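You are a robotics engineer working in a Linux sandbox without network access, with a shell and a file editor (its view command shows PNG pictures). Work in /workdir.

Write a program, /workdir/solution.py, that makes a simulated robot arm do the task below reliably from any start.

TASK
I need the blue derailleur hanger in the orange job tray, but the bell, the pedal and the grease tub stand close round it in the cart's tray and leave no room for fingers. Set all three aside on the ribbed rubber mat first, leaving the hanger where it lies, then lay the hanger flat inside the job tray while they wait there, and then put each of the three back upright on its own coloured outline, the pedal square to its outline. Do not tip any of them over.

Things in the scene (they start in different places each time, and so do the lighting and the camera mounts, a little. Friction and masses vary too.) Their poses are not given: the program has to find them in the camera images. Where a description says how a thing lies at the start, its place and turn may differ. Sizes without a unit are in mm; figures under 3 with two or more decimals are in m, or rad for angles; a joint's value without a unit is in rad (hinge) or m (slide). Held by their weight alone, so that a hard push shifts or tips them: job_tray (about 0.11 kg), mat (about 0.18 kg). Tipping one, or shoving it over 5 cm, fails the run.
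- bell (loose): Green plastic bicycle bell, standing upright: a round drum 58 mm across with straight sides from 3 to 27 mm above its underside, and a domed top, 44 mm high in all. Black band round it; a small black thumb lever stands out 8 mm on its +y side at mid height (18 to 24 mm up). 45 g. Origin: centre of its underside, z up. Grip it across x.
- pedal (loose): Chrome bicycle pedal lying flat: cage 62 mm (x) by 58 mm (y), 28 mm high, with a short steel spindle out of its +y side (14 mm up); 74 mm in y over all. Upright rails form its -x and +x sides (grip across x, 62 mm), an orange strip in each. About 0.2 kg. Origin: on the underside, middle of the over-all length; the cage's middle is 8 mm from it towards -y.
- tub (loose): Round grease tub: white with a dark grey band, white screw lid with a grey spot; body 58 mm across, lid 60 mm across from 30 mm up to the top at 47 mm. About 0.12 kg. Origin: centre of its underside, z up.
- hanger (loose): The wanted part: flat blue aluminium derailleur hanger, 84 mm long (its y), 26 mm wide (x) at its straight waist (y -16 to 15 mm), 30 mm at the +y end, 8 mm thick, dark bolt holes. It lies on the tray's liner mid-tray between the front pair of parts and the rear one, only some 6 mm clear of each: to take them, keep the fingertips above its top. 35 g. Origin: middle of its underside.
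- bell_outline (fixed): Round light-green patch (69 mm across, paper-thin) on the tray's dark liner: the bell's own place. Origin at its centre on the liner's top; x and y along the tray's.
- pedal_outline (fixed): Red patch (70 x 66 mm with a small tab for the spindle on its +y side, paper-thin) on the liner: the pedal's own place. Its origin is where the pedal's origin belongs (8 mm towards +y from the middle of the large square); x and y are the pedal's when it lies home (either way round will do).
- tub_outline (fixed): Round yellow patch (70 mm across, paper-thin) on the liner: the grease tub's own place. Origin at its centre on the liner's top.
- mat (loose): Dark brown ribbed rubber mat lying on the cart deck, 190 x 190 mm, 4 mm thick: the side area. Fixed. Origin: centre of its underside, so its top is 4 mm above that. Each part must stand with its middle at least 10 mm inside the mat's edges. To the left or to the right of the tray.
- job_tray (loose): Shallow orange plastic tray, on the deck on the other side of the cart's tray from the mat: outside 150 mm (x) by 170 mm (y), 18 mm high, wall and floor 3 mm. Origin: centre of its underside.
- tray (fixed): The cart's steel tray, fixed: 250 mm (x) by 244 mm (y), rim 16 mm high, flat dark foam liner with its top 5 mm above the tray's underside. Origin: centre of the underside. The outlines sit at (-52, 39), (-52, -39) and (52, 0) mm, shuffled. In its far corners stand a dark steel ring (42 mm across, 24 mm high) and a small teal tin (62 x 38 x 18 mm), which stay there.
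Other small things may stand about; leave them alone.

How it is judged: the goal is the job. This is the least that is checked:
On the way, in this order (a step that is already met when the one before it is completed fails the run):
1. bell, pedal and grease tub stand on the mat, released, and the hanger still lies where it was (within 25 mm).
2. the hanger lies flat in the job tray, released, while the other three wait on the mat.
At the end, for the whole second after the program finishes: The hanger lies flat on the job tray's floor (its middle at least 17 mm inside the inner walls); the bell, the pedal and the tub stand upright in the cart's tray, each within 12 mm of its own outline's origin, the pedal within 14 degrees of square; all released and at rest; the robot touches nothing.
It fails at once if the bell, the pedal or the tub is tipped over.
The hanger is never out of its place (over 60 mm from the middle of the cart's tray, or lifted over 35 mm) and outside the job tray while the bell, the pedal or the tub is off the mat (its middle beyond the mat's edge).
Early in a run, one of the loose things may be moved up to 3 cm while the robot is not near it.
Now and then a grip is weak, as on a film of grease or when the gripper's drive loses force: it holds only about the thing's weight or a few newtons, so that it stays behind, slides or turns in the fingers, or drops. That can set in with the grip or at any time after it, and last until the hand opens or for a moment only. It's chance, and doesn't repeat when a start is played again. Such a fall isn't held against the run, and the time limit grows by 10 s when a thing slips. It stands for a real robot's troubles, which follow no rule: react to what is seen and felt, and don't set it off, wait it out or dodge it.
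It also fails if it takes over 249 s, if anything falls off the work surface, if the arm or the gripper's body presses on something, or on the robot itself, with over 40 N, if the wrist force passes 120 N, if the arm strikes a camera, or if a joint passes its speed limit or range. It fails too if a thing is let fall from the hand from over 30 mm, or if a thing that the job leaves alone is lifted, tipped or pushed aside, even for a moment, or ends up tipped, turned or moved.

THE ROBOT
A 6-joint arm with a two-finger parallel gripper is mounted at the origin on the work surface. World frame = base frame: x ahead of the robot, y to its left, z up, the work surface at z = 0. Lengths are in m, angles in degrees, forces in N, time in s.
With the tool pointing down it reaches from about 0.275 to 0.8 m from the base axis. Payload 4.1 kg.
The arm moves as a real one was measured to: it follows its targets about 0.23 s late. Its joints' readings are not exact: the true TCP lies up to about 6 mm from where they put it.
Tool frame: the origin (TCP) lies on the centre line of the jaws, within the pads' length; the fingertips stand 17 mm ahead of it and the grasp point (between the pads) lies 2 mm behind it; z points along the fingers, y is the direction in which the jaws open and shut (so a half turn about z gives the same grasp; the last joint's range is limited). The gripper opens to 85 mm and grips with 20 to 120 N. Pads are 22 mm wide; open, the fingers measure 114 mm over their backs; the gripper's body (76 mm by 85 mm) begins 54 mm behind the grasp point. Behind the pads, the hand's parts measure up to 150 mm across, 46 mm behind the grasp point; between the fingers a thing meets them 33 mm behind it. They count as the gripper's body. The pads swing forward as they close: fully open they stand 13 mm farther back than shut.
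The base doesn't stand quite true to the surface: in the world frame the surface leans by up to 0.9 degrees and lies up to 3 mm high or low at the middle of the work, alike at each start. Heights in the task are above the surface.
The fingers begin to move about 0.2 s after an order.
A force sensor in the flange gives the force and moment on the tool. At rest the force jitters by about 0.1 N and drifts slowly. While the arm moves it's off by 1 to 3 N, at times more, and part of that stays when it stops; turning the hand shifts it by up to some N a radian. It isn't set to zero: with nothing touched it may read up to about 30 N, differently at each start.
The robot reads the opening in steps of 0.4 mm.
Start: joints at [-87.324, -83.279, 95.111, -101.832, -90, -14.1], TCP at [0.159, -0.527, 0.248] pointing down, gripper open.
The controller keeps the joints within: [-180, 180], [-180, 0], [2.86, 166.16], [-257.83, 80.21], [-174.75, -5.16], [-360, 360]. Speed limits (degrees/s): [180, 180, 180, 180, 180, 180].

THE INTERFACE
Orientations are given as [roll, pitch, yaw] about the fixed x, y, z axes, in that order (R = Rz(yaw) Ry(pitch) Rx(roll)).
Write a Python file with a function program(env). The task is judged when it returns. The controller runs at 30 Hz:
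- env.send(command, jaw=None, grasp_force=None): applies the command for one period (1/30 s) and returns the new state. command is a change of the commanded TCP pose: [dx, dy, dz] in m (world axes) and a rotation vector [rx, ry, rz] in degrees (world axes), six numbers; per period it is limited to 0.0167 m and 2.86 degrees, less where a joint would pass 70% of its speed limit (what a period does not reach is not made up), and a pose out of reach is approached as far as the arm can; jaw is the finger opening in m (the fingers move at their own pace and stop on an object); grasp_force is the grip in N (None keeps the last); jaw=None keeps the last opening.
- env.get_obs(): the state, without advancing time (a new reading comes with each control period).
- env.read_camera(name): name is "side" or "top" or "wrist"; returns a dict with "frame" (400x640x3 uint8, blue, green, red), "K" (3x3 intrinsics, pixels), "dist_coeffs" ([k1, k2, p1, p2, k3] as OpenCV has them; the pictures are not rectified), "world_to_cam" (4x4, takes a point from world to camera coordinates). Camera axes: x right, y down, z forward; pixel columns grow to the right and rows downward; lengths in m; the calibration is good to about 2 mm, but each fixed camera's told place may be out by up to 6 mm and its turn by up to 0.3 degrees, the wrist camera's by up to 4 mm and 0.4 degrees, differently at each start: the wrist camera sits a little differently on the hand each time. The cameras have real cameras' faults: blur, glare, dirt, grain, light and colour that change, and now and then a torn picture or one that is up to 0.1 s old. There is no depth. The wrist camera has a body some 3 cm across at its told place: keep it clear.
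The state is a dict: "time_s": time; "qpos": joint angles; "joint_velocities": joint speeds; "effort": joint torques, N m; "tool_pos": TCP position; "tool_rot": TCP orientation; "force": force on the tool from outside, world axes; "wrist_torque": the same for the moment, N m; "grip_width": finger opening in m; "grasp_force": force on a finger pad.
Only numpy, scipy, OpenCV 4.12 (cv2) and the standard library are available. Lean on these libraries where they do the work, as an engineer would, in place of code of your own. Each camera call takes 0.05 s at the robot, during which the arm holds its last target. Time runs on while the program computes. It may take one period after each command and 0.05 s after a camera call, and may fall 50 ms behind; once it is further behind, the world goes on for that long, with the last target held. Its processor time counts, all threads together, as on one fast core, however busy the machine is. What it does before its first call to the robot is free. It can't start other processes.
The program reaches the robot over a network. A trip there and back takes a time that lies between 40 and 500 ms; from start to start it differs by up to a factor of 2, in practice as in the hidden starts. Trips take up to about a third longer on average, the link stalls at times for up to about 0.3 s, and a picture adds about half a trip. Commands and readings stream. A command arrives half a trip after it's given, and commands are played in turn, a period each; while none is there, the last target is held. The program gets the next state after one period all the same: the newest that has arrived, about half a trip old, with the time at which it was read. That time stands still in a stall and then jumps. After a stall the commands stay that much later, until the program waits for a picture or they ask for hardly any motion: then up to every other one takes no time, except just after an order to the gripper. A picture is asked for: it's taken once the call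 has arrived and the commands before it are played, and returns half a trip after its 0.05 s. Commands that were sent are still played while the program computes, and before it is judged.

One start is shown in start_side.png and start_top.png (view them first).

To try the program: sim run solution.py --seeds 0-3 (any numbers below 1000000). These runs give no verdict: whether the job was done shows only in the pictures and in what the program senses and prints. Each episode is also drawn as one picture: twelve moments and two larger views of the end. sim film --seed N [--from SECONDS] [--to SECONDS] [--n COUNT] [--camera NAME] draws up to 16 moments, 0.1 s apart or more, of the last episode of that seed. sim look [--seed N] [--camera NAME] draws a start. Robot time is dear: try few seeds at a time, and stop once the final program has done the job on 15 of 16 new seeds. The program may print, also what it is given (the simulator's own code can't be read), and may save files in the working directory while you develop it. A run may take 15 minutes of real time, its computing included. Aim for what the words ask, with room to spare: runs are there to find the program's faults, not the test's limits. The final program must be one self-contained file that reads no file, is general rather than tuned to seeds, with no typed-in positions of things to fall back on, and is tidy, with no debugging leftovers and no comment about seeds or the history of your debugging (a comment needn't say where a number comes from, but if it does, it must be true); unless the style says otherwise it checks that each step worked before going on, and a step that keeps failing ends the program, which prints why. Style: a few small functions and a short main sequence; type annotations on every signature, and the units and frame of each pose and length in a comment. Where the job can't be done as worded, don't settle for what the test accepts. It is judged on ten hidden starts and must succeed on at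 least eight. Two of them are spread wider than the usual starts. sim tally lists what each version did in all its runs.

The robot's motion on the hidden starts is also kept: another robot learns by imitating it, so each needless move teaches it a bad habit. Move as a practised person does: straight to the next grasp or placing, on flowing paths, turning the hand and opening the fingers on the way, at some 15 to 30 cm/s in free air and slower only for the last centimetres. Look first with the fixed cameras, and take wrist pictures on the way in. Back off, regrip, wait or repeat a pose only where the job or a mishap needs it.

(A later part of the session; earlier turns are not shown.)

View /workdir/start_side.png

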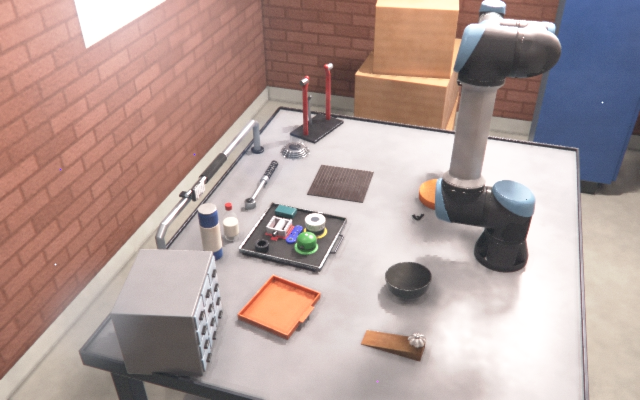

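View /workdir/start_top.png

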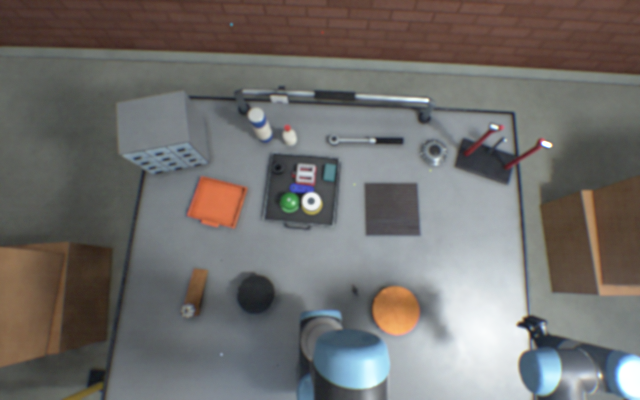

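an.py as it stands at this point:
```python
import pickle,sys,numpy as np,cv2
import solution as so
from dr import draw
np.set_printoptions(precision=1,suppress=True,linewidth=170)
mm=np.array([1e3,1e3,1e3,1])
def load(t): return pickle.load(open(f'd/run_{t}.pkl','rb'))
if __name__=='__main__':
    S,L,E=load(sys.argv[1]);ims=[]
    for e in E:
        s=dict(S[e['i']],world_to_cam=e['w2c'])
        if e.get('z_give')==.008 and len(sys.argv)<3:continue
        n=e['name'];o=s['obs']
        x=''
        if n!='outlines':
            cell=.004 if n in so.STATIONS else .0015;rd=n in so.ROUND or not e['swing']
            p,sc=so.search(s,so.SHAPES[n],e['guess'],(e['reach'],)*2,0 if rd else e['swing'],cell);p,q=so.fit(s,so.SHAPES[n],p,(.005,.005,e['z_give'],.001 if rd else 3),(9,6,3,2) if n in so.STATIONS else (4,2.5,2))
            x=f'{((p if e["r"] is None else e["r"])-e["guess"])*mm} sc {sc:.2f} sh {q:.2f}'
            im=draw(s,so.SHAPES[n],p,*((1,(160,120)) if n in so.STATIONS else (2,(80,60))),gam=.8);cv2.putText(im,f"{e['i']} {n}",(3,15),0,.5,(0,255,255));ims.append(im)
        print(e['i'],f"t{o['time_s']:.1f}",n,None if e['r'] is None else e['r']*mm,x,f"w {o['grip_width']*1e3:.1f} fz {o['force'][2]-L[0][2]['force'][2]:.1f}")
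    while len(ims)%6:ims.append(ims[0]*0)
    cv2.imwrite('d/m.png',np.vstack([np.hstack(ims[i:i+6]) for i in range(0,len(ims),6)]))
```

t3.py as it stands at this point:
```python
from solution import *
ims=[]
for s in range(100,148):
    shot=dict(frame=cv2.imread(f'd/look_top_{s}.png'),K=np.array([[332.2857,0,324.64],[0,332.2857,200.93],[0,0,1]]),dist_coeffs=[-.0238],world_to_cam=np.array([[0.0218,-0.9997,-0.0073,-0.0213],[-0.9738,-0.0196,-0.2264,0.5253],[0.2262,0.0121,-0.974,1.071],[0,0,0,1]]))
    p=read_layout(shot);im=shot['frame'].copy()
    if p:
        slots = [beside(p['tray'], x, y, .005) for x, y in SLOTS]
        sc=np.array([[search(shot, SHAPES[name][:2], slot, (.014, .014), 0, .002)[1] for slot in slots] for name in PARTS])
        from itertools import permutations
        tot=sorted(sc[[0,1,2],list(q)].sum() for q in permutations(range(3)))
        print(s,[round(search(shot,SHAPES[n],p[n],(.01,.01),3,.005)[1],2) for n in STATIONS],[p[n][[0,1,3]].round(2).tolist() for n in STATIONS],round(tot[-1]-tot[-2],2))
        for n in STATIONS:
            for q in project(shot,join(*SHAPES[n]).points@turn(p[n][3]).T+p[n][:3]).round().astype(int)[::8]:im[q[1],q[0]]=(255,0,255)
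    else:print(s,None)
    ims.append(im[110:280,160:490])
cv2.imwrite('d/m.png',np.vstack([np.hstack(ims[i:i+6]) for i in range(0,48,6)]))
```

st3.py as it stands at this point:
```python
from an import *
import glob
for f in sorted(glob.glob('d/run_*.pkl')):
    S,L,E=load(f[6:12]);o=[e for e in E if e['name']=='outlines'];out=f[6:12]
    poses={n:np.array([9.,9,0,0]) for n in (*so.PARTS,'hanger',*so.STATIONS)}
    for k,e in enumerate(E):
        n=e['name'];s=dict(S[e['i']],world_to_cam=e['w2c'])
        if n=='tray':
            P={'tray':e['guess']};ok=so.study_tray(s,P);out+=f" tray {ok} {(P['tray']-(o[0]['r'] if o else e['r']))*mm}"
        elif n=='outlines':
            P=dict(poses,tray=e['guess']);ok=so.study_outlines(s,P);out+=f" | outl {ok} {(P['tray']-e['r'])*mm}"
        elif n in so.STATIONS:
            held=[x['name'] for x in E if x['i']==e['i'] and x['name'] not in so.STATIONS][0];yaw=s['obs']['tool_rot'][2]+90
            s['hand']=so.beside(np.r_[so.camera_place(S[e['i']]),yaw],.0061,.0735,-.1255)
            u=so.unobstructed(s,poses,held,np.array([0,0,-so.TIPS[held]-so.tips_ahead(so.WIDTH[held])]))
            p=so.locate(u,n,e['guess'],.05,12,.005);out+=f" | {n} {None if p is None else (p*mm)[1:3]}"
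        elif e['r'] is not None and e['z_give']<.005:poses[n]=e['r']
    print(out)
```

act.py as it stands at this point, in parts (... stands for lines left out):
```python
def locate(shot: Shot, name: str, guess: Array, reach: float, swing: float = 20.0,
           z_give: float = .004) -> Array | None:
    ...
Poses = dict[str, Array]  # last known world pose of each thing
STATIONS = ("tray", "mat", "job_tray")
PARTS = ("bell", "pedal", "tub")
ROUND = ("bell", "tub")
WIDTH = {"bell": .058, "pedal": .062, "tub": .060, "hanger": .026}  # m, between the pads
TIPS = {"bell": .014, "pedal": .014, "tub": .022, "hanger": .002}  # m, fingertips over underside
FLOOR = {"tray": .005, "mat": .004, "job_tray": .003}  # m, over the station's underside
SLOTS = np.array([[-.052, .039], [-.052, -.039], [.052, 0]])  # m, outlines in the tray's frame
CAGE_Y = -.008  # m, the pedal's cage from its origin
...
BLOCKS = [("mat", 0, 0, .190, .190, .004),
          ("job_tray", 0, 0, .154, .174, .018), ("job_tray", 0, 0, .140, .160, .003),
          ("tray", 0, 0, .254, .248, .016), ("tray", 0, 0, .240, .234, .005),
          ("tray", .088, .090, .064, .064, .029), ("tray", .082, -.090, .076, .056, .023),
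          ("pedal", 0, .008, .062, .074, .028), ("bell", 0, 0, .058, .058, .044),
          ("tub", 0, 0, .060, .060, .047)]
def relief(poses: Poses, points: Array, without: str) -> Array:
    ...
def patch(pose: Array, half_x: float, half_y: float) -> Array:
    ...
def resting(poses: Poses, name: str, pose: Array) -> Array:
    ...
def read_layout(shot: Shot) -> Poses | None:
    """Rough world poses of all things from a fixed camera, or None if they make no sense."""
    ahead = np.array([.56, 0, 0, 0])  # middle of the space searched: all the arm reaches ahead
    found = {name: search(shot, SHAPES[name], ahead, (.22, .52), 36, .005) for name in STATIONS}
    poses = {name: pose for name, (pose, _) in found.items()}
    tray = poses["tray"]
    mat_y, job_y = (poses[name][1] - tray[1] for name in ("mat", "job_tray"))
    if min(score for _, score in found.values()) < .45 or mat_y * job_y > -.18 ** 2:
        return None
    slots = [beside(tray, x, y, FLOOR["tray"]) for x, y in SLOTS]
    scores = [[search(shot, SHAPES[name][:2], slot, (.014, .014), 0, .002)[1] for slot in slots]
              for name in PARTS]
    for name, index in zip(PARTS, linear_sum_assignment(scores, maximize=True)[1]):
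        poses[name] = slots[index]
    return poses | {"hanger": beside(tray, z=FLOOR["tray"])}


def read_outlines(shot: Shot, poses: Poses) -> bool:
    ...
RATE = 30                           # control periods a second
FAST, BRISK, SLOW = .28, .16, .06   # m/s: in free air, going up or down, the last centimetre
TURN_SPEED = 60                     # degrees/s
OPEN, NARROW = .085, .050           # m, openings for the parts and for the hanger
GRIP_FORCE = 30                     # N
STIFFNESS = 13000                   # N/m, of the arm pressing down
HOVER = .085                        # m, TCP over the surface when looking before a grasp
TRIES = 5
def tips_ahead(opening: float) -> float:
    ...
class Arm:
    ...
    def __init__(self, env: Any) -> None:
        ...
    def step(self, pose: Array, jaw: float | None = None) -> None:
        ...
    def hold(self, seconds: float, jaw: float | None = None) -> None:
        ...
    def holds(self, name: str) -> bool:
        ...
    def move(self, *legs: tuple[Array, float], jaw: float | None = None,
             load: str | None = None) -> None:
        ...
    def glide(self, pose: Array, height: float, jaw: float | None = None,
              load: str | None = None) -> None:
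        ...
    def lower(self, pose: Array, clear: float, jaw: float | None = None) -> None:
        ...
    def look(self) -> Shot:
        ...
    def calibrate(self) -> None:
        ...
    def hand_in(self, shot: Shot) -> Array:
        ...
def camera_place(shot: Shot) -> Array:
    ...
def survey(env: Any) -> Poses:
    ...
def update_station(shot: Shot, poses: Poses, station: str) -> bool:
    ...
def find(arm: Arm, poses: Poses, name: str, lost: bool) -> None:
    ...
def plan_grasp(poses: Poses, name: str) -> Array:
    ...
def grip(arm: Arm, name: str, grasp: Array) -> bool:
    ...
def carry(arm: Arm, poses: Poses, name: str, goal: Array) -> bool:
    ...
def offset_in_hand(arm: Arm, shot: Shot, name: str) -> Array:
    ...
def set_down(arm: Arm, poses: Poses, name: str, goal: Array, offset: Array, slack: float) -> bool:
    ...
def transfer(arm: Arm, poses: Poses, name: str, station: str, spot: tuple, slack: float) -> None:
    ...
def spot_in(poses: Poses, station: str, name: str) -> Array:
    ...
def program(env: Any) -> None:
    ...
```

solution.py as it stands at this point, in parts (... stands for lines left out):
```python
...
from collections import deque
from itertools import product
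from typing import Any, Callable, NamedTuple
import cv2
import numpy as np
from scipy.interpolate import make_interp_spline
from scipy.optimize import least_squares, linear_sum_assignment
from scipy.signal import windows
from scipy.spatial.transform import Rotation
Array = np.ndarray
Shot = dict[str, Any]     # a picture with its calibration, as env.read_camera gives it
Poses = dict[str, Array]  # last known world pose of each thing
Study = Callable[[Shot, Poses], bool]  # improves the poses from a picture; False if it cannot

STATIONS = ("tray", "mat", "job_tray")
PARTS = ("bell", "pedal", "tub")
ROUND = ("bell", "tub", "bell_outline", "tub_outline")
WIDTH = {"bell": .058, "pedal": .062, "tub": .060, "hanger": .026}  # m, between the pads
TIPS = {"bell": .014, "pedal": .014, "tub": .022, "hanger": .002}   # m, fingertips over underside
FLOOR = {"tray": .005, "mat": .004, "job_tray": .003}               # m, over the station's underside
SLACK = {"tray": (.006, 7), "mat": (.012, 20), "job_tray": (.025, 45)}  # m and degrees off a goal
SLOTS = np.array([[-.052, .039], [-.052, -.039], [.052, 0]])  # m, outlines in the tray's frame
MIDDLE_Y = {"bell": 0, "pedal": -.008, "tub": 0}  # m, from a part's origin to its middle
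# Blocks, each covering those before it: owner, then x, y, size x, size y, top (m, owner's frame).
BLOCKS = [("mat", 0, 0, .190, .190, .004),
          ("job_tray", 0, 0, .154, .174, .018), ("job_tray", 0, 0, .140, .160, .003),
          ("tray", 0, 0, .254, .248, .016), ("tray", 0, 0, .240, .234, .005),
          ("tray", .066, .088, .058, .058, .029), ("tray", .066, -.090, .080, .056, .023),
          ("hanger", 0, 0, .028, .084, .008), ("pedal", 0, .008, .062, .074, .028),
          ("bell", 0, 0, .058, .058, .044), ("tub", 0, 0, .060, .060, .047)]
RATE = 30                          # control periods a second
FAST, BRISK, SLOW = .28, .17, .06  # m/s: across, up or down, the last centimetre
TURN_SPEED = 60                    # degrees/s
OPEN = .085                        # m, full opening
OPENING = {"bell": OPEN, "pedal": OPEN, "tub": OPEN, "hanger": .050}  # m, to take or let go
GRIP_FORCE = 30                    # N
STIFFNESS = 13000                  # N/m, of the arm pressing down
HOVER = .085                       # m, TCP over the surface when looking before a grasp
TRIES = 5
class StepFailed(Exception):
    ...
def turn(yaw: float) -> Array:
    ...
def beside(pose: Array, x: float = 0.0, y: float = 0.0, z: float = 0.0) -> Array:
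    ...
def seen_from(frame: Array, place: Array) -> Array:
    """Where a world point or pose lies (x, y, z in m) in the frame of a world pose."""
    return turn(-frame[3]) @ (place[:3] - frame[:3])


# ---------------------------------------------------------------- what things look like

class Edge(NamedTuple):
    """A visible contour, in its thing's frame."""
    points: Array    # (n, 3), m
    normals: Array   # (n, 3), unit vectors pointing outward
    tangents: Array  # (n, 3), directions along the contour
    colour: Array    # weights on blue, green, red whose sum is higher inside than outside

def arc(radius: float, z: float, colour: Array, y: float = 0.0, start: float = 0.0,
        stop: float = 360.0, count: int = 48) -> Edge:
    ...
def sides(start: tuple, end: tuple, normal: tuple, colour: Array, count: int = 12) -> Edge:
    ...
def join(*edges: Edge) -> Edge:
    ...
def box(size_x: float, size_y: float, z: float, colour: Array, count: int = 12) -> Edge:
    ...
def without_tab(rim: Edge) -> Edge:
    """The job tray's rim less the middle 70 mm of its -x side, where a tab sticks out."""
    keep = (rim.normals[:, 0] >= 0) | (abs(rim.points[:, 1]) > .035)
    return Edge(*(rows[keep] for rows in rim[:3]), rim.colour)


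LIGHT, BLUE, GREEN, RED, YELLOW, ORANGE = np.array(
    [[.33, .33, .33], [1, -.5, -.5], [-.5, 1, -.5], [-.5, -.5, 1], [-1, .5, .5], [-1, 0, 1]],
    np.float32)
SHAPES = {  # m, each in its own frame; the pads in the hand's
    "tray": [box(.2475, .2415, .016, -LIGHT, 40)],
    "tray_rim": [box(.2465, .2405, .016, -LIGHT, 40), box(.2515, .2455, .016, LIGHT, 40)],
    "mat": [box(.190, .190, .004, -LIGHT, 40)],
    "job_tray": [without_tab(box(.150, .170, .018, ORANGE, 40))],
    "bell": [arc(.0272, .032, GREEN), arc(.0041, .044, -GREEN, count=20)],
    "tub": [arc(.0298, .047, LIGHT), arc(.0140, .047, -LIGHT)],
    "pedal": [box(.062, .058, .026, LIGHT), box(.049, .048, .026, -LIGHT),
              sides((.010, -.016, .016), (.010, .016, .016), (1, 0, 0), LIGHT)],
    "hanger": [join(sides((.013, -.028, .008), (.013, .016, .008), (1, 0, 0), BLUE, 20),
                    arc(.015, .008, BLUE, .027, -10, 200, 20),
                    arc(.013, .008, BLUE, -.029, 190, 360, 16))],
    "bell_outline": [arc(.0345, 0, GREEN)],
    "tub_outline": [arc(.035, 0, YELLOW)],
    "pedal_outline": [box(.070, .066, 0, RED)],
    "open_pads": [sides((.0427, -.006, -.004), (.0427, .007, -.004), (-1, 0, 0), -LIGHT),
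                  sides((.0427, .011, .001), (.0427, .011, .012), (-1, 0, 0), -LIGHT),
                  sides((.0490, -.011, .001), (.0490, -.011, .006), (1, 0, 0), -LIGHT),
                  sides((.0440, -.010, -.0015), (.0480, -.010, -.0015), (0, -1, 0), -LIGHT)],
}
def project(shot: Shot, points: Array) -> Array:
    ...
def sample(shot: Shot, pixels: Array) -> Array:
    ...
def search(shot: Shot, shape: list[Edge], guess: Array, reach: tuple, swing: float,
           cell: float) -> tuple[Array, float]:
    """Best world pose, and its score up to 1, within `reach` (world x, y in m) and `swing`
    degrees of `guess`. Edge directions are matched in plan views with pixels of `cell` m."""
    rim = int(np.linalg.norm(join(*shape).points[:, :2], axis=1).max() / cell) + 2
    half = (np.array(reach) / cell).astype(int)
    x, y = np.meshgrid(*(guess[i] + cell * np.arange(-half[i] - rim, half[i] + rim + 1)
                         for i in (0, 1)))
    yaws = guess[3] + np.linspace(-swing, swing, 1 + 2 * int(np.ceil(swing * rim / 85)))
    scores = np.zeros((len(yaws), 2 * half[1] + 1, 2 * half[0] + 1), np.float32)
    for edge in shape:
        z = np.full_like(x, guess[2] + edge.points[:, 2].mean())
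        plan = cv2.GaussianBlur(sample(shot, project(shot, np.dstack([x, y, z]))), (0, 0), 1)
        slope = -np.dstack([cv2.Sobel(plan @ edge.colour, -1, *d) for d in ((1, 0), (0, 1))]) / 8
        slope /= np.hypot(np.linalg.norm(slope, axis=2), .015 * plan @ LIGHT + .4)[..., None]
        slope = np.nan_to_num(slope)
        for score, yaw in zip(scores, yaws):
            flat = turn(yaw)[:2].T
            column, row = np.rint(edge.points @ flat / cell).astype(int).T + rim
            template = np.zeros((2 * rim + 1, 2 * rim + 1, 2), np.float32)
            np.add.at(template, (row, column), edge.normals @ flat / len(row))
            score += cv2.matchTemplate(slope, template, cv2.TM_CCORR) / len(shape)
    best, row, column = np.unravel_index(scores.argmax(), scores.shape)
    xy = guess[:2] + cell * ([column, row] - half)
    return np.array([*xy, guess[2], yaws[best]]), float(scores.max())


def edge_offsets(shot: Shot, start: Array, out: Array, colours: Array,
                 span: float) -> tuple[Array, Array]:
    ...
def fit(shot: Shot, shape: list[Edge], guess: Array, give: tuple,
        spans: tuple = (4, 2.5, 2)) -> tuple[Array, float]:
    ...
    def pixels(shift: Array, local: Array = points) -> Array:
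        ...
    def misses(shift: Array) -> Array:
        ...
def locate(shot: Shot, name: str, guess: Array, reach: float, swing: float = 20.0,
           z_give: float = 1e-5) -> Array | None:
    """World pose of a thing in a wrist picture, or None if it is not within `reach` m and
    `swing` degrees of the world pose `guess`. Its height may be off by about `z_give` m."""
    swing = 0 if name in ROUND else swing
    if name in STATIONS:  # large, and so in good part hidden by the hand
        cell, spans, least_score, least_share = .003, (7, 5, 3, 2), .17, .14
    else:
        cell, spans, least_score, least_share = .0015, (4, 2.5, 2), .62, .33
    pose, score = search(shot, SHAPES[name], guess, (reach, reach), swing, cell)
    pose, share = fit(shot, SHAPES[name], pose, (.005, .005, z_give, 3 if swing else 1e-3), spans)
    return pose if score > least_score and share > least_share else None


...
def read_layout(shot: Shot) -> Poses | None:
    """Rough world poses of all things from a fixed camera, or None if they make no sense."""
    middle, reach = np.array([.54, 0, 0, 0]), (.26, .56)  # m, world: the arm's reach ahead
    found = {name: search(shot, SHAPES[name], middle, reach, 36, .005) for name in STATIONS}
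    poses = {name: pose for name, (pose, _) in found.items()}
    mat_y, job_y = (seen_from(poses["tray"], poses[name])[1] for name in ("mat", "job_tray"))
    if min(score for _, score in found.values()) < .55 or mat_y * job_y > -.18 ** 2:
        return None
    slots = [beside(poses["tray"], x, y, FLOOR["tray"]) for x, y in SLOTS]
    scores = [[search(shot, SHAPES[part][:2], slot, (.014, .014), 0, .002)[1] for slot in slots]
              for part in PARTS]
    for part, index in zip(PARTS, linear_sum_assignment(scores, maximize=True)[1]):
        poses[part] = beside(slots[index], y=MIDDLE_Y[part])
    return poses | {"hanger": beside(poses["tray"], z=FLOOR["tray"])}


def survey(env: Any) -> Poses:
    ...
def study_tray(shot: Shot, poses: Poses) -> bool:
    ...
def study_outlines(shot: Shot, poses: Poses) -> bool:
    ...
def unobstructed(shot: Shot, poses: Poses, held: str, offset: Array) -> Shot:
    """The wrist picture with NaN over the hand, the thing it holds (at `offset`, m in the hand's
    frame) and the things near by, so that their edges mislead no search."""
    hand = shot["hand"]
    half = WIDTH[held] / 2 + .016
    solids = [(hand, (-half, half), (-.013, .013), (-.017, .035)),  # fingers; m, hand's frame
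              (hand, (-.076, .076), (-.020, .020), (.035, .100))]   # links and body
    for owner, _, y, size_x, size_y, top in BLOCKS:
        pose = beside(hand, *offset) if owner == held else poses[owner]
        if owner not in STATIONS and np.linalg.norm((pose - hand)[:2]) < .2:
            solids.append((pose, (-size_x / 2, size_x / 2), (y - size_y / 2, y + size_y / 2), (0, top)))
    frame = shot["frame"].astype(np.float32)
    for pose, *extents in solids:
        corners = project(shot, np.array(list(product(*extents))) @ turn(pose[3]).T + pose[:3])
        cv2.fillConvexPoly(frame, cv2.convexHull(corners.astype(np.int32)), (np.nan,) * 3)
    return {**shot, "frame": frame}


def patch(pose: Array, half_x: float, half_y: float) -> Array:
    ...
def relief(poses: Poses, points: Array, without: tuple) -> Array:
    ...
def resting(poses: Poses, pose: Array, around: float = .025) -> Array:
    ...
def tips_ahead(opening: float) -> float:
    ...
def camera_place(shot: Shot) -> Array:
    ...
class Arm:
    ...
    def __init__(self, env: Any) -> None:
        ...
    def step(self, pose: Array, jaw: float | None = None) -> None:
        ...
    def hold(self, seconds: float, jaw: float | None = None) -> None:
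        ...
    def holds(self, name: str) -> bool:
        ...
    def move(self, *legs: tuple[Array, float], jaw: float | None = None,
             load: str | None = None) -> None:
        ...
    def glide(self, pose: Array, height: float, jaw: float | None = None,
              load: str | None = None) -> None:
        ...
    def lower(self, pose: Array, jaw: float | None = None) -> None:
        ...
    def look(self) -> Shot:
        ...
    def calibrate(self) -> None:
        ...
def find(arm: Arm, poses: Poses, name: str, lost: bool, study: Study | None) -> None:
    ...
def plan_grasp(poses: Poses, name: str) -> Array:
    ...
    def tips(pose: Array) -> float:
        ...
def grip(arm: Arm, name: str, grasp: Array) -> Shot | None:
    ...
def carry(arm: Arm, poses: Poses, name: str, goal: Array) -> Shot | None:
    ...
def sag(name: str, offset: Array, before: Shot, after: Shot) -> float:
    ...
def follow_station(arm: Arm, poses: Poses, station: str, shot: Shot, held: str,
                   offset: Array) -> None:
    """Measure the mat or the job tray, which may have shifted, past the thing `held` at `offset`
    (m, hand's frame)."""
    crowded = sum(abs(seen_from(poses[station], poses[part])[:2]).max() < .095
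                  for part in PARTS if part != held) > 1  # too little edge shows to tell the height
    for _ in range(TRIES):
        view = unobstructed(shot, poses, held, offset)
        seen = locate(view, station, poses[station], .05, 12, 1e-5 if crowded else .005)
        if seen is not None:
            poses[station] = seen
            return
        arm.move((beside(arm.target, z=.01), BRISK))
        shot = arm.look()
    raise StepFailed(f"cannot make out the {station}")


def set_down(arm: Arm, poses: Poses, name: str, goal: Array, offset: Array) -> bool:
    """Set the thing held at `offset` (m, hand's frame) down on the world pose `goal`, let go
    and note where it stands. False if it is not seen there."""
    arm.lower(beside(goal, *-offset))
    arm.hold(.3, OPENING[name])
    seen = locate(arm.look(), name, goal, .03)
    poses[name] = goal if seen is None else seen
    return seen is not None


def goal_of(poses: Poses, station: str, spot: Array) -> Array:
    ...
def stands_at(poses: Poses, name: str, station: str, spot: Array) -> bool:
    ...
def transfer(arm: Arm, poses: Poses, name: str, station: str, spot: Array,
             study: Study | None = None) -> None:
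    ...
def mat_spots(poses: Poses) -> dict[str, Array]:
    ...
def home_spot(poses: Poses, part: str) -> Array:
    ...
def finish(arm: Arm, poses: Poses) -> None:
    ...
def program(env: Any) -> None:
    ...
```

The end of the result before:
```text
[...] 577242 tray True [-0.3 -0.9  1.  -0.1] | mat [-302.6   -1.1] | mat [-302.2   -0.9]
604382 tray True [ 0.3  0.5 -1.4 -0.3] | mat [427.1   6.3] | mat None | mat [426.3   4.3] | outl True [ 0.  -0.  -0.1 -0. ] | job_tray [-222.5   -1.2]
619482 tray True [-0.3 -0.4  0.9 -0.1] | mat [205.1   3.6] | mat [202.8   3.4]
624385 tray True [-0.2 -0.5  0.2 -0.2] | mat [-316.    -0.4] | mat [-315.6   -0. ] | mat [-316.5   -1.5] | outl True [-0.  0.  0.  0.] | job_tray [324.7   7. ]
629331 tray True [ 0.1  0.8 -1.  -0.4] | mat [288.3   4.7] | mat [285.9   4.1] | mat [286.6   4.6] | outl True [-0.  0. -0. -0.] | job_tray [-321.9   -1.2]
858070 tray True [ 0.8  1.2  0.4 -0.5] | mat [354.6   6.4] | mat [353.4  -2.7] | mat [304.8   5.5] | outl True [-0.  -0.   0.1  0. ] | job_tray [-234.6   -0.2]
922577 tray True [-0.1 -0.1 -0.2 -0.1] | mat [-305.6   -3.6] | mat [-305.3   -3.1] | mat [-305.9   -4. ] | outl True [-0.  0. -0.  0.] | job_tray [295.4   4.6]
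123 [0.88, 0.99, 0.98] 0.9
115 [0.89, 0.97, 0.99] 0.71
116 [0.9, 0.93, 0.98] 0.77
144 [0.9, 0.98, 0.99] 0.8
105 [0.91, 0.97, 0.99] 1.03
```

```bash
cd /workdir; python3 - <<'E'
s=open('solution.py').read()
def rep(a,b):
    global s
    assert s.count(a)==1,(s.count(a),a); s=s.replace(a,b)
rep("""    colour: Array    # weights on blue, green, red whose sum is higher inside than outside
""","""    colour: Array    # weights on blue, green, red whose sum is higher inside than outside; the
                     # smaller they are, the bolder an edge must be to count
""")
open('solution.py','w').write(s)
E
cat > st4.py <<'E'
from an import *
import glob
C=[]
for f in sorted(glob.glob('d/run_*.pkl')):
    S,L,E=load(f[6:12]);ref=None
    poses={n:np.array([9.,9,0,0]) for n in (*so.PARTS,'hanger',*so.STATIONS)}
    for k,e in enumerate(E):
        n=e['name'];s=dict(S[e['i']],world_to_cam=e['w2c'])
        if n=='mat':
            held=[x['name'] for x in E if x['i']==e['i'] and x['name'] not in so.STATIONS][0];yaw=s['obs']['tool_rot'][2]+90
            s['hand']=so.beside(np.r_[so.camera_place(S[e['i']]),yaw],.0061,.0735,-.1255)
            u=so.unobstructed(s,poses,held,np.array([0,0,-so.TIPS[held]-so.tips_ahead(so.WIDTH[held])]))
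            C.append((f[6:12],e['i'],u,e['guess'],[x['r'] for x in E if x['name']=='mat' and x['r'] is not None][0]))
        elif n not in('outlines',*so.STATIONS) and e['r'] is not None and e['z_give']<.005:poses[n]=e['r']
def run(c):
    t,i,u,g,ref=c;o=f'{t} {i:2d}'
    for w in (.5,.3,.2,.1):
        sh=[so.box(.19,.19,.004,-w*so.LIGHT,40)];p,sc=so.search(u,sh,g,(.05,.05),12,.003);p,q=so.fit(u,sh,p,(.005,.005,.005,3),(7,5,3,2))
        o+=' | %5.1f %5.1f %4.1f %.2f %.2f'%(*((p-ref)*mm)[:3],sc,q)
    return o
from multiprocessing import Pool
cv2.setNumThreads(1)
print('\n'.join(Pool(4).map(run,C)))
E
OMP_NUM_THREADS=1 python3 st4.py
```

```text
253342  4 |   0.0   0.0  0.0 0.56 0.63 |   0.0   0.0  0.0 0.53 0.63 |   0.0   0.0  0.0 0.49 0.63 |  -0.1   0.1  0.1 0.36 0.19
253342 10 |   0.4  -2.8 -1.6 0.30 0.36 |   0.4  -2.8 -1.6 0.27 0.36 |   0.4  -2.8 -1.6 0.25 0.36 |  -6.9  -3.2 -0.7 0.18 0.24
461331  4 |   0.0   0.0  0.0 0.60 0.65 |   0.0   0.0  0.0 0.58 0.65 |   0.0   0.0  0.0 0.54 0.65 |  -0.0  -0.0  0.0 0.43 0.47
461331  8 |   0.2  -3.8 -0.6 0.20 0.33 |   0.2  -3.8 -0.6 0.19 0.33 |   0.2  -3.8 -0.6 0.17 0.33 |   0.2  -4.0 -0.6 0.13 0.26
461331 12 |  -0.5  -1.4 -2.4 0.29 0.36 |  -0.5  -1.4 -2.4 0.26 0.36 |  -0.5  -1.4 -2.4 0.23 0.36 |  -1.1  -6.9 -3.2 0.16 0.09
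473962  4 |   0.0  -0.0 -0.0 0.57 0.62 |   0.0  -0.0 -0.0 0.54 0.62 |   0.0  -0.0 -0.0 0.49 0.62 |   0.1   0.0 -0.1 0.36 0.41
473962  8 |  -0.1  -2.1 -0.9 0.32 0.38 |  -0.1  -2.1 -0.9 0.31 0.38 |  -0.1  -2.1 -0.9 0.29 0.38 |  -0.1  -2.0 -0.9 0.22 0.24
473962 12 |   0.0  -1.1 -2.1 0.29 0.34 |   0.0  -1.1 -2.1 0.28 0.34 |   0.0  -1.1 -2.1 0.26 0.34 |  -0.3  -2.1 -2.3 0.19 0.08
496056  4 |   0.4  -0.7 -0.8 0.36 0.40 |   0.4  -0.7 -0.8 0.35 0.40 |   0.4  -0.7 -0.8 0.32 0.40 |  -0.7  -1.5 -0.5 0.26 0.30
496056  8 |   0.0  -0.0 -0.1 0.48 0.58 |   0.0  -0.0 -0.1 0.46 0.58 |   0.0  -0.0 -0.1 0.42 0.58 |  -0.2   0.1  0.2 0.32 0.38
496056 12 |   0.0   1.6 -2.2 0.21 0.25 |   0.1   1.6 -2.2 0.20 0.25 |  -0.2  -1.5 -2.4 0.19 0.23 |  -0.7  -0.9  0.1 0.15 0.13
577242  7 |   0.0   0.0  0.0 0.34 0.34 |   0.0  -0.0 -0.0 0.32 0.33 |  -0.5  -0.5 -0.1 0.29 0.34 |  -6.6  -2.9  3.0 0.22 0.03
577242 13 |   0.9   0.4  0.3 0.34 0.66 |   0.9   0.4  0.3 0.32 0.64 |   0.8   0.4  0.2 0.30 0.61 |   0.6   0.9  0.2 0.23 0.14
604382  4 |   0.0   0.0  0.0 0.49 0.57 |   0.0   0.0  0.0 0.47 0.57 |   0.0   0.0  0.0 0.43 0.56 |   0.1  -0.1 -0.0 0.32 0.36
604382  9 |   0.0  -1.9 -0.5 0.23 0.34 |   0.0  -1.9 -0.5 0.19 0.34 |   0.0  -1.9 -0.5 0.16 0.34 |   0.0  -2.0 -0.5 0.11 0.20
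604382 13 |   0.2  -0.8 -2.0 0.20 0.36 |   0.2  -0.8 -2.0 0.17 0.36 |   0.2  -0.8 -2.0 0.15 0.36 |  -0.2  -0.7 -0.6 0.11 0.11
619482  6 |   0.0   0.0  0.0 0.65 0.71 |   0.0  -0.0 -0.0 0.62 0.71 |   0.0  -0.0 -0.0 0.58 0.71 |  -0.0   0.0  0.0 0.45 0.56
619482 10 |  -0.8  -2.3 -0.1 0.33 0.39 |  -0.8  -2.3 -0.2 0.32 0.39 |  -0.8  -2.3 -0.2 0.30 0.39 |  -0.8  -2.3 -0.1 0.24 0.35
624385  4 |   0.0   0.0  0.0 0.44 0.53 |   0.0   0.0 -0.0 0.39 0.53 |   0.2   0.0 -0.2 0.33 0.29 |  -2.0  -0.1  4.8 0.21 0.00
624385 12 |   0.4   0.5  0.3 0.38 0.65 |   0.4   0.5  0.3 0.35 0.64 |   0.4   0.5  0.3 0.30 0.51 |   0.5   0.0  0.4 0.20 0.03
624385 16 |   0.2  -0.5 -1.2 0.32 0.39 |   0.2  -0.5 -1.2 0.29 0.36 |   0.5  -0.7 -2.3 0.25 0.19 |   0.4  -2.5  0.3 0.16 0.00
629331  4 |  -0.1   0.0  0.1 0.61 0.66 |  -0.1   0.0  0.1 0.58 0.66 |  -0.1   0.0  0.1 0.54 0.66 |  -0.1  -0.1  0.1 0.42 0.47
629331  8 |  -0.5  -2.3 -0.6 0.33 0.39 |  -0.5  -2.3 -0.6 0.32 0.39 |  -0.5  -2.3 -0.6 0.30 0.39 |  -0.5  -2.3 -0.6 0.25 0.39
629331 12 |   0.9  -1.7 -0.1 0.31 0.32 |   0.9  -1.7 -0.1 0.29 0.32 |  -0.1  -1.8 -1.4 0.27 0.32 |   0.9  -1.7 -0.1 0.20 0.23
858070  3 |   0.0   0.0  0.1 0.64 0.78 |   0.0   0.0  0.1 0.60 0.78 |   0.0   0.0  0.1 0.55 0.78 |   0.3  -0.6  0.4 0.40 0.14
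858070  6 |  -0.9  -2.7 -0.2 0.33 0.39 |  -0.9  -2.7 -0.2 0.31 0.39 |  -0.9  -2.7 -0.2 0.28 0.36 |  -0.6  -2.7 -0.4 0.21 0.13
858070  9 |  -2.5 -50.0 -1.8 0.29 0.31 |  -0.6  -2.6 -2.9 0.26 0.35 |  -0.6  -2.6 -2.9 0.23 0.35 |  -0.8  -5.7 -0.3 0.16 0.00
922577  4 |   0.1   0.0 -0.1 0.36 0.42 |   0.1  -0.0 -0.1 0.34 0.42 |   0.1  -0.0 -0.1 0.32 0.42 |   0.1  -0.0 -0.1 0.26 0.42
922577  8 |   1.3   0.2  0.4 0.40 0.59 |   1.3   0.2  0.4 0.39 0.59 |   1.3   0.2  0.4 0.37 0.59 |   1.3   0.2  0.4 0.30 0.57
922577 12 |   1.2  -0.3 -0.6 0.33 0.37 |   1.2  -0.3 -0.6 0.31 0.37 |   1.2  -0.3 -0.6 0.29 0.37 |   1.2  -0.3 -0.6 0.22 0.34
```

```bash
cd /workdir; python3 - <<'E'
s=open('solution.py').read()
def rep(a,b):
    global s
    assert s.count(a)==1,(s.count(a),a); s=s.replace(a,b)
rep('''"tray": [box(.2475, .2415, .016, -LIGHT, 40)]''','''"tray": [box(.2475, .2415, .016, -.4 * LIGHT, 40)]''')
rep('''[box(.190, .190, .004, -LIGHT, 40)]''','''[box(.190, .190, .004, -.35 * LIGHT, 40)]''')
rep('''.018, ORANGE, 40''','''.018, .4 * ORANGE, 40''')
rep("(7, 5, 3, 2), .17, .14","(7, 5, 3, 2), .13, .14")
rep("found.values()) < .55","found.values()) < .45")
rep('''    best, row, column = np.unravel_index(scores.argmax(), scores.shape)
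''','''    far = np.add.outer(*(np.linspace(-1, 1, n) ** 2 for n in scores.shape[1:]))
    best, row, column = np.unravel_index((scores - .06 * far).argmax(), scores.shape)
''')
rep("float(scores.max())","float(scores[best, row, column])")
rep('''    degrees of `guess`. Edge directions are matched in plan views with pixels of `cell` m."""''','''    degrees of `guess`. Edge directions are matched in plan views with pixels of `cell` m; of
    two like matches the nearer wins."""''')
a=s.index("    crowded = sum");b=s.index("def set_down")
s=s[:a]+'''    standing = sum(abs(seen_from(poses[station], poses[part])[:2]).max() < .095
                   for part in PARTS if part != held)
    z_give = .005 if standing < 2 else 1e-5  # two parts hide too much edge to tell the height
    for _ in range(TRIES):
        view = unobstructed(shot, poses, held, offset)
        seen = locate(view, station, poses[station], .038 if standing else .052, 12, z_give)
        if seen is not None:
            poses[station] = seen
        if seen is not None or standing:
            return
        arm.move((beside(arm.target, z=.01), BRISK))
        shot = arm.look()
    raise StepFailed(f"cannot make out the {station}")


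'''+s[b:]
open('solution.py','w').write(s)
E
python3 st3.py & python3 t3.py | awk '{print $1,$2,$3,$4,$NF}' | sort -k2 | head -4; wait; sed -n '/^# -* the steps/,$p' solution.py
```

```text
253342 tray True [-0.4 -0.2  1.   0. ] | mat [256.6   4.2] | mat [253.8   2.6]
461331 tray True [ 0.5  0.7 -0.3 -0.4] | mat [204.1   3. ] | mat [200.2   2.4] | mat [202.7   0.6] | outl True [ 0.1  0.   0.1 -0. ] | job_tray [-390.    -3.5]
473962 tray True [ 0.3  0.8 -0.6 -0.4] | mat [303.4   5.5] | mat [301.3   4.7] | mat [302.3   3.4] | outl True [-0.  0.  0. -0.] | job_tray [-326.6   -1.5]
496056 tray True [ 0.5 -0.5  0.4 -0.2] | mat [-189.8   -1.1] | mat [-189.1   -0.3] | mat [-187.6   -2.5] | outl True [-0.  -0.   0.1 -0. ] | job_tray [424.4   8.1]
577242 tray True [-0.3 -0.9  1.  -0.1] | mat [-302.6   -1.2] | mat [-302.2   -0.9]
604382 tray True [ 0.3  0.5 -1.4 -0.3] | mat [427.1   6.3] | mat [425.2   5.8] | mat [426.3   4.3] | outl True [ 0.  -0.  -0.1 -0. ] | job_tray [-222.5   -1.2]
619482 tray True [-0.2 -0.4  0.8 -0.1] | mat [205.1   3.5] | mat [202.9   3.4]
624385 tray True [-0.2 -0.5  0.2 -0.2] | mat [-316.    -0.3] | mat [-315.6   -0. ] | mat [-316.5   -1.5] | outl True [-0.  0.  0.  0.] | job_tray [324.7   7. ]
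629331 tray True [ 0.1  0.8 -1.  -0.4] | mat [288.3   4.7] | mat [286.    4.1] | mat [286.6   4.6] | outl True [ 0.  0. -0. -0.] | job_tray [-321.9   -1.2]
858070 tray True [ 0.8  1.2  0.4 -0.5] | mat [354.6   6.4] | mat [351.8   6.1] | mat [351.9   3.8] | outl True [-0.  -0.   0.1  0. ] | job_tray [-234.6   -0.2]
922577 tray True [-0.1 -0.1 -0.2 -0.1] | mat [-305.6   -3.5] | mat [-305.3   -3.1] | mat [-305.9   -4. ] | outl True [-0.  0. -0.  0.] | job_tray [295.4   4.6]
115 [0.69, 0.85, 0.97] 0.72
116 [0.7, 0.7, 0.95] 0.77
123 [0.74, 0.95, 0.94] 0.9
127 [0.77, 0.89, 0.97] 0.93
# ---------------------------------------------------------------- the steps

def find(arm: Arm, poses: Poses, name: str, lost: bool, study: Study | None) -> None:
    """Go over a thing and measure its pose, letting `study` use the picture first. If it was
    `lost` on the way or is not there, look further about, from higher up if need be."""
    misses = 0
    for _ in range(TRIES + 2):
        guess = resting(poses, poses[name])
        over = beside(guess, z=HOVER + .045 * np.clip(misses - 1, 0, 3))
        arm.glide(over, guess[2] + HOVER - .012, OPEN)
        arm.hold(.1)
        shot = arm.look()
        if study and study(shot, poses):
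            study = None
        reach, swing = (.09 + .03 * misses, 90) if lost or misses else (.042, 20)
        guess = resting(poses, poses[name], reach)
        pose = None if study else locate(shot, name, guess, reach, swing)
        if pose is None:
            misses += 1
            continue
        floor = resting(poses, pose)
        if abs(floor[2] - pose[2]) > .001:
            pose = fit(shot, SHAPES[name], floor, (.005, .005, 1e-5, 1e-3), (6, 3, 2))[0]
        poses[name], lost, misses = pose, False, 0
        if np.linalg.norm((pose - over)[:2]) < .05:
            return
    raise StepFailed("cannot make out the tray" if study else f"cannot find the {name} right way up")


def plan_grasp(poses: Poses, name: str) -> Array:
    """The hand's world pose for gripping a thing, with the fingers clear of all round it."""
    thing = poses[name]
    if name in ROUND:
        options = [thing + [0, 0, 0, swing] for swing in (0, 20, -20, 40, -40, 60, -60, 90)]
    else:
        options = [beside(thing, y=shift) for shift in (0, .010, -.010, .020, -.020)]
    inner, outer = WIDTH[name] / 2 + .003, OPENING[name] / 2 + .013  # m, a finger's sweep

    def tips(pose: Array) -> float:
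        fingers = [patch(beside(pose, side * (inner + outer) / 2), (outer - inner) / 2, .012)
                   for side in (-1, 1)]
        return max(thing[2] + TIPS[name], relief(poses, np.vstack(fingers), (name,)).max() + .002)

    lowest = min(map(tips, options))
    prop = relief(poses, patch(thing, .025, .025), (name,)).max()  # a fallen thing may lean on it
    if lowest > prop + .024:
        raise StepFailed(f"no room for the fingers round the {name}")
    grasp = next(pose for pose in options if tips(pose) < lowest + .002)
    return beside(grasp, z=tips(grasp) - thing[2] + tips_ahead(WIDTH[name]))


def grip(arm: Arm, name: str, grasp: Array) -> Shot | None:
    """Go down to the world pose `grasp` and close the fingers, anew if the hold feels wrong.
    A picture of the firm grip, or None with the fingers open."""
    free = arm.state["force"][2]
    arm.lower(grasp, OPENING[name])
    for _ in range(3):
        arm.hold(.47, 0)
        shot = arm.look()
        held, pressing = arm.holds(name), arm.state["force"][2] - free
        if held and arm.state["grasp_force"] > .7 * GRIP_FORCE:
            return shot
        print(f"the grip on the {name} is weak" if held else f"missed the {name}")
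        arm.hold(.4, OPENING[name])
        if not held and name != "hanger":
            break
        if not held:  # the fingertips either caught on the surface or passed over the hanger
            arm.move((beside(arm.target, z=pressing / STIFFNESS if pressing > 8 else -.002), SLOW))
    return None


def carry(arm: Arm, poses: Poses, name: str, goal: Array) -> Shot | None:
    """Bring the held thing over its goal (world pose), only as high as what it passes needs.
    A picture from there, or None if it slipped out on the way."""
    start = poses[name]
    swept = np.vstack([patch(pose, .046, .036) for pose in np.linspace(start, goal, 25)])
    lift = max(.030, relief(poses, swept, (name,)).max() + .013 - start[2])
    over = beside(goal, *-seen_from(arm.target, start))
    over[2] = arm.target[2] + lift
    arm.held_at = start[:2]
    arm.glide(over, over[2], load=name)
    shot = arm.look() if arm.holds(name) else None
    return shot if arm.holds(name) else None


def sag(name: str, offset: Array, before: Shot, after: Shot) -> float:
    """How far (m) a thing gripped at `offset` (m, hand's frame) slid down between two pictures."""
    places = []
    for shot in (before, after):
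        pose = locate(shot, name, beside(shot["hand"], *offset), .018, 0, .008)
        if pose is None:
            return 0.0
        places.append(seen_from(shot["hand"], pose))
    _, sideways, down = places[0] - places[1]
    real = down > .003 and abs(sideways) < down / 3  # a shift along the line of sight is noise
    return min(down, TIPS[name]) if real else 0.0


def follow_station(arm: Arm, poses: Poses, station: str, shot: Shot, held: str,
                   offset: Array) -> None:
    """Measure the mat or the job tray, which may have shifted, past the thing `held` at `offset`
    (m, hand's frame)."""
    standing = sum(abs(seen_from(poses[station], poses[part])[:2]).max() < .095
                   for part in PARTS if part != held)
    z_give = .005 if standing < 2 else 1e-5  # two parts hide too much edge to tell the height
    for _ in range(TRIES):
        view = unobstructed(shot, poses, held, offset)
        seen = locate(view, station, poses[station], .038 if standing else .052, 12, z_give)
        if seen is not None:
            poses[station] = seen
        if seen is not None or standing:
            return
        arm.move((beside(arm.target, z=.01), BRISK))
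        shot = arm.look()
    raise StepFailed(f"cannot make out the {station}")


def set_down(arm: Arm, poses: Poses, name: str, goal: Array, offset: Array) -> bool:
    """Set the thing held at `offset` (m, hand's frame) down on the world pose `goal`, let go
    and note where it stands. False if it is not seen there."""
    arm.lower(beside(goal, *-offset))
    arm.hold(.3, OPENING[name])
    seen = locate(arm.look(), name, goal, .03)
    poses[name] = goal if seen is None else seen
    return seen is not None


def goal_of(poses: Poses, station: str, spot: Array) -> Array:
    """World pose of a thing standing at `spot` (x, y in m, the station's frame)."""
    return beside(poses[station], *spot, FLOOR[station])


def stands_at(poses: Poses, name: str, station: str, spot: Array) -> bool:
    """Whether a thing was last seen near enough to `spot` (x, y in m, the station's frame)."""
    miss = poses[name] - goal_of(poses, station, spot)
    distance, angle = SLACK[station]
    return np.linalg.norm(miss[:2]) < distance and (name in ROUND or abs(miss[3]) < angle)


def transfer(arm: Arm, poses: Poses, name: str, station: str, spot: Array,
             study: Study | None = None) -> None:
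    """Move a thing to `spot` (x, y in m, the station's frame), taking it anew after a mishap."""
    lost = False
    for _ in range(TRIES):
        find(arm, poses, name, lost, study)
        if stands_at(poses, name, station, spot):
            return
        lost, study = False, None
        gripped = grip(arm, name, plan_grasp(poses, name))
        if gripped is None:
            continue
        offset = seen_from(arm.target, poses[name])
        if name == "hanger":  # it is thin: wherever it lay, it is now at the fingertips
            offset[2] = -TIPS[name] - tips_ahead(WIDTH[name])
        shot = carry(arm, poses, name, goal_of(poses, station, spot))
        if shot is None:
            print(f"the {name} slipped out")
            lost, poses[name] = True, np.array([*arm.held_at, *poses[name][2:]])
            continue
        if slid := sag(name, offset, gripped, shot):
            print(f"the {name} slid {1000 * slid:.0f} mm in the fingers")
            offset[2] -= slid
        if station != "tray":
            follow_station(arm, poses, station, shot, name, offset)
        if (set_down(arm, poses, name, goal_of(poses, station, spot), offset)
                and stands_at(poses, name, station, spot)):
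            return
        print(f"the {name} is not seen where it was put")
    raise StepFailed(f"could not move the {name} to the {station}")


def mat_spots(poses: Poses) -> dict[str, Array]:
    """Each part's spot (x, y in m, the mat's frame), in the order of clearing. The parts keep
    their arrangement, a little wider, so that none has to pass over another."""
    side = np.sign(seen_from(poses["tray"], poses["mat"])[1])
    order = sorted(PARTS, key=lambda part: seen_from(poses["tray"], poses[part]) @ [1, -side, 0])
    return {part: slot * [1, 1.2 * side] + [0, MIDDLE_Y[part]] for part, slot in zip(order, SLOTS)}


def home_spot(poses: Poses, part: str) -> Array:
    """A part's outline (x, y in m, the tray's frame), with the close front pair eased apart."""
    return seen_from(poses["tray"], poses[f"{part}_outline"])[:2] * [1, 1.04]


def finish(arm: Arm, poses: Poses) -> None:
    """Draw the hand up, check that all three parts stand home and put right any that does not."""
    view = beside(poses["tray"], -.02, .04, .14)
    arm.glide(view, poses["tray"][2] + HOVER)
    arm.hold(.1)
    shot = arm.look()
    for part in PARTS:
        seen = locate(shot, part, poses[part], .03)
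        poses[part] = poses[part] if seen is None else seen
        if not stands_at(poses, part, "tray", home_spot(poses, part)):
            transfer(arm, poses, part, "tray", home_spot(poses, part))
            arm.move((beside(poses[part], z=HOVER), BRISK))
        miss = np.linalg.norm((poses[part] - poses[f"{part}_outline"])[:2])
        print(f"the {part} stands {1000 * miss:.1f} mm from the middle of its outline")


def program(env: Any) -> None:
    """Clear the parts on to the mat, move the hanger to the job tray, put the parts back."""
    arm = Arm(env)
    try:
        poses = survey(env)
        arm.calibrate()
        spots = mat_spots(poses)
        for (part, spot), study in zip(spots.items(), (study_tray, None, None)):
            transfer(arm, poses, part, "mat", spot, study)
        for part, spot in spots.items():
            if abs(seen_from(poses["mat"], poses[part])[:2]).max() > .075:
                transfer(arm, poses, part, "mat", spot)
        transfer(arm, poses, "hanger", "job_tray", np.zeros(2), study_outlines)
        for part in reversed(spots):
            transfer(arm, poses, part, "tray", home_spot(poses, part))
        finish(arm, poses)
    except StepFailed as failure:
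        print(f"stopped: {failure}")
```

```bash
cd /workdir; python3 - <<'E'
s=open('solution.py').read()
def rep(a,b):
    global s
    assert s.count(a)==1,(s.count(a),a); s=s.replace(a,b)
rep('''        shot = arm.look()
        held, pressing''','''        shot = arm.look()
        if arm.state["grip_width"] > WIDTH[name] + .002:  # perhaps still closing
            arm.hold(.3)
        held, pressing''')
rep('''        offset = seen_from(arm.target, poses[name])
        if name == "hanger":  # it is thin: wherever it lay, it is now at the fingertips
            offset[2] = -TIPS[name] - tips_ahead(WIDTH[name])
''','''        offset = offset_in_hand(name, poses[name], gripped)
''')
rep('''def carry(''','''def offset_in_hand(name: str, pose: Array, gripped: Shot) -> Array:
    """Where a thing, just gripped at about the world `pose`, sits (m, hand's frame)."""
    seen = locate(gripped, name, pose, .012, 4)
    _, y, z = seen_from(gripped["hand"], pose if seen is None else seen)
    if name == "hanger":  # it is thin: however it lay, it is now at the fingertips
        z = -TIPS[name] - tips_ahead(WIDTH[name])
    return np.array([0, y, z])


def carry(''')
rep('''    raise StepFailed("cannot make out the tray" if study else f"cannot find the {name} right way up")''','''    raise StepFailed("cannot make out the tray" if study else f"cannot find the {name} upright")''')
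rep('''            solids.append((pose, (-size_x / 2, size_x / 2), (y - size_y / 2, y + size_y / 2), (0, top)))''','''            ends = np.array([-.5, .5])
            solids.append((pose, size_x * ends, y + size_y * ends, (0, top)))''')
rep('''# m, between the pads''','''# m, between the pads''')
rep('''               # m, over the station's underside''','''               # m, over its underside''')
open('solution.py','w').write(s)
E
awk 'length>100{print FILENAME": "FNR}' solution.py; wc -l solution.py; time sim run solution.py --seeds 200-203
```

```text
661 solution.py
seed 200: ran (62.48 s, 0.34 s of it while the program computed)
  peaks (forces smoothed over 0.04 s; joint_speed as a share of its limit): {'wrist_N': 10.18, 'joint_speed': 0.23}
  printed:
    the bell stands 1.9 mm from the middle of its outline
    the pedal stands 1.1 mm from the middle of its outline
    the tub stands 0.9 mm from the middle of its outline
seed 201: ran (66.28 s, 0.28 s of it while the program computed)
  peaks (forces smoothed over 0.04 s; joint_speed as a share of its limit): {'wrist_N': 17.2, 'joint_speed': 0.24}
  printed:
    the bell slipped out
    the bell stands 1.0 mm from the middle of its outline
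    the pedal stands 0.9 mm from the middle of its outline
    the tub stands 1.4 mm from the middle of its outline
seed 202: ran (62.09 s, 0.41 s of it while the program computed)
  peaks (forces smoothed over 0.04 s; joint_speed as a share of its limit): {'wrist_N': 21.41, 'joint_speed': 0.24}
  printed:
    the pedal slid 4 mm in the fingers
    the bell stands 1.8 mm from the middle of its outline
    the pedal stands 1.2 mm from the middle of its outline
    the tub stands 0.4 mm from the middle of its outline
seed 203: ran (62.38 s, 0.4 s of it while the program computed)
  peaks (forces smoothed over 0.04 s; joint_speed as a share of its limit): {'wrist_N': 12.47, 'joint_speed': 0.26}
  printed:
    the bell stands 2.1 mm from the middle of its outline
    the pedal stands 0.9 mm from the middle of its outline
    the tub stands 1.0 mm from the middle of its outline
seed 200 drawn, picture: /workdir/pics/film_17_200.png
seed 201 drawn, picture: /workdir/pics/film_17_201.png
seed 202 drawn, picture: /workdir/pics/film_17_202.png
seed 203 drawn, picture: /workdir/pics/film_17_203.png
4 run

real	4m47.877s
user	0m0.076s
sys	0m0.019s
```

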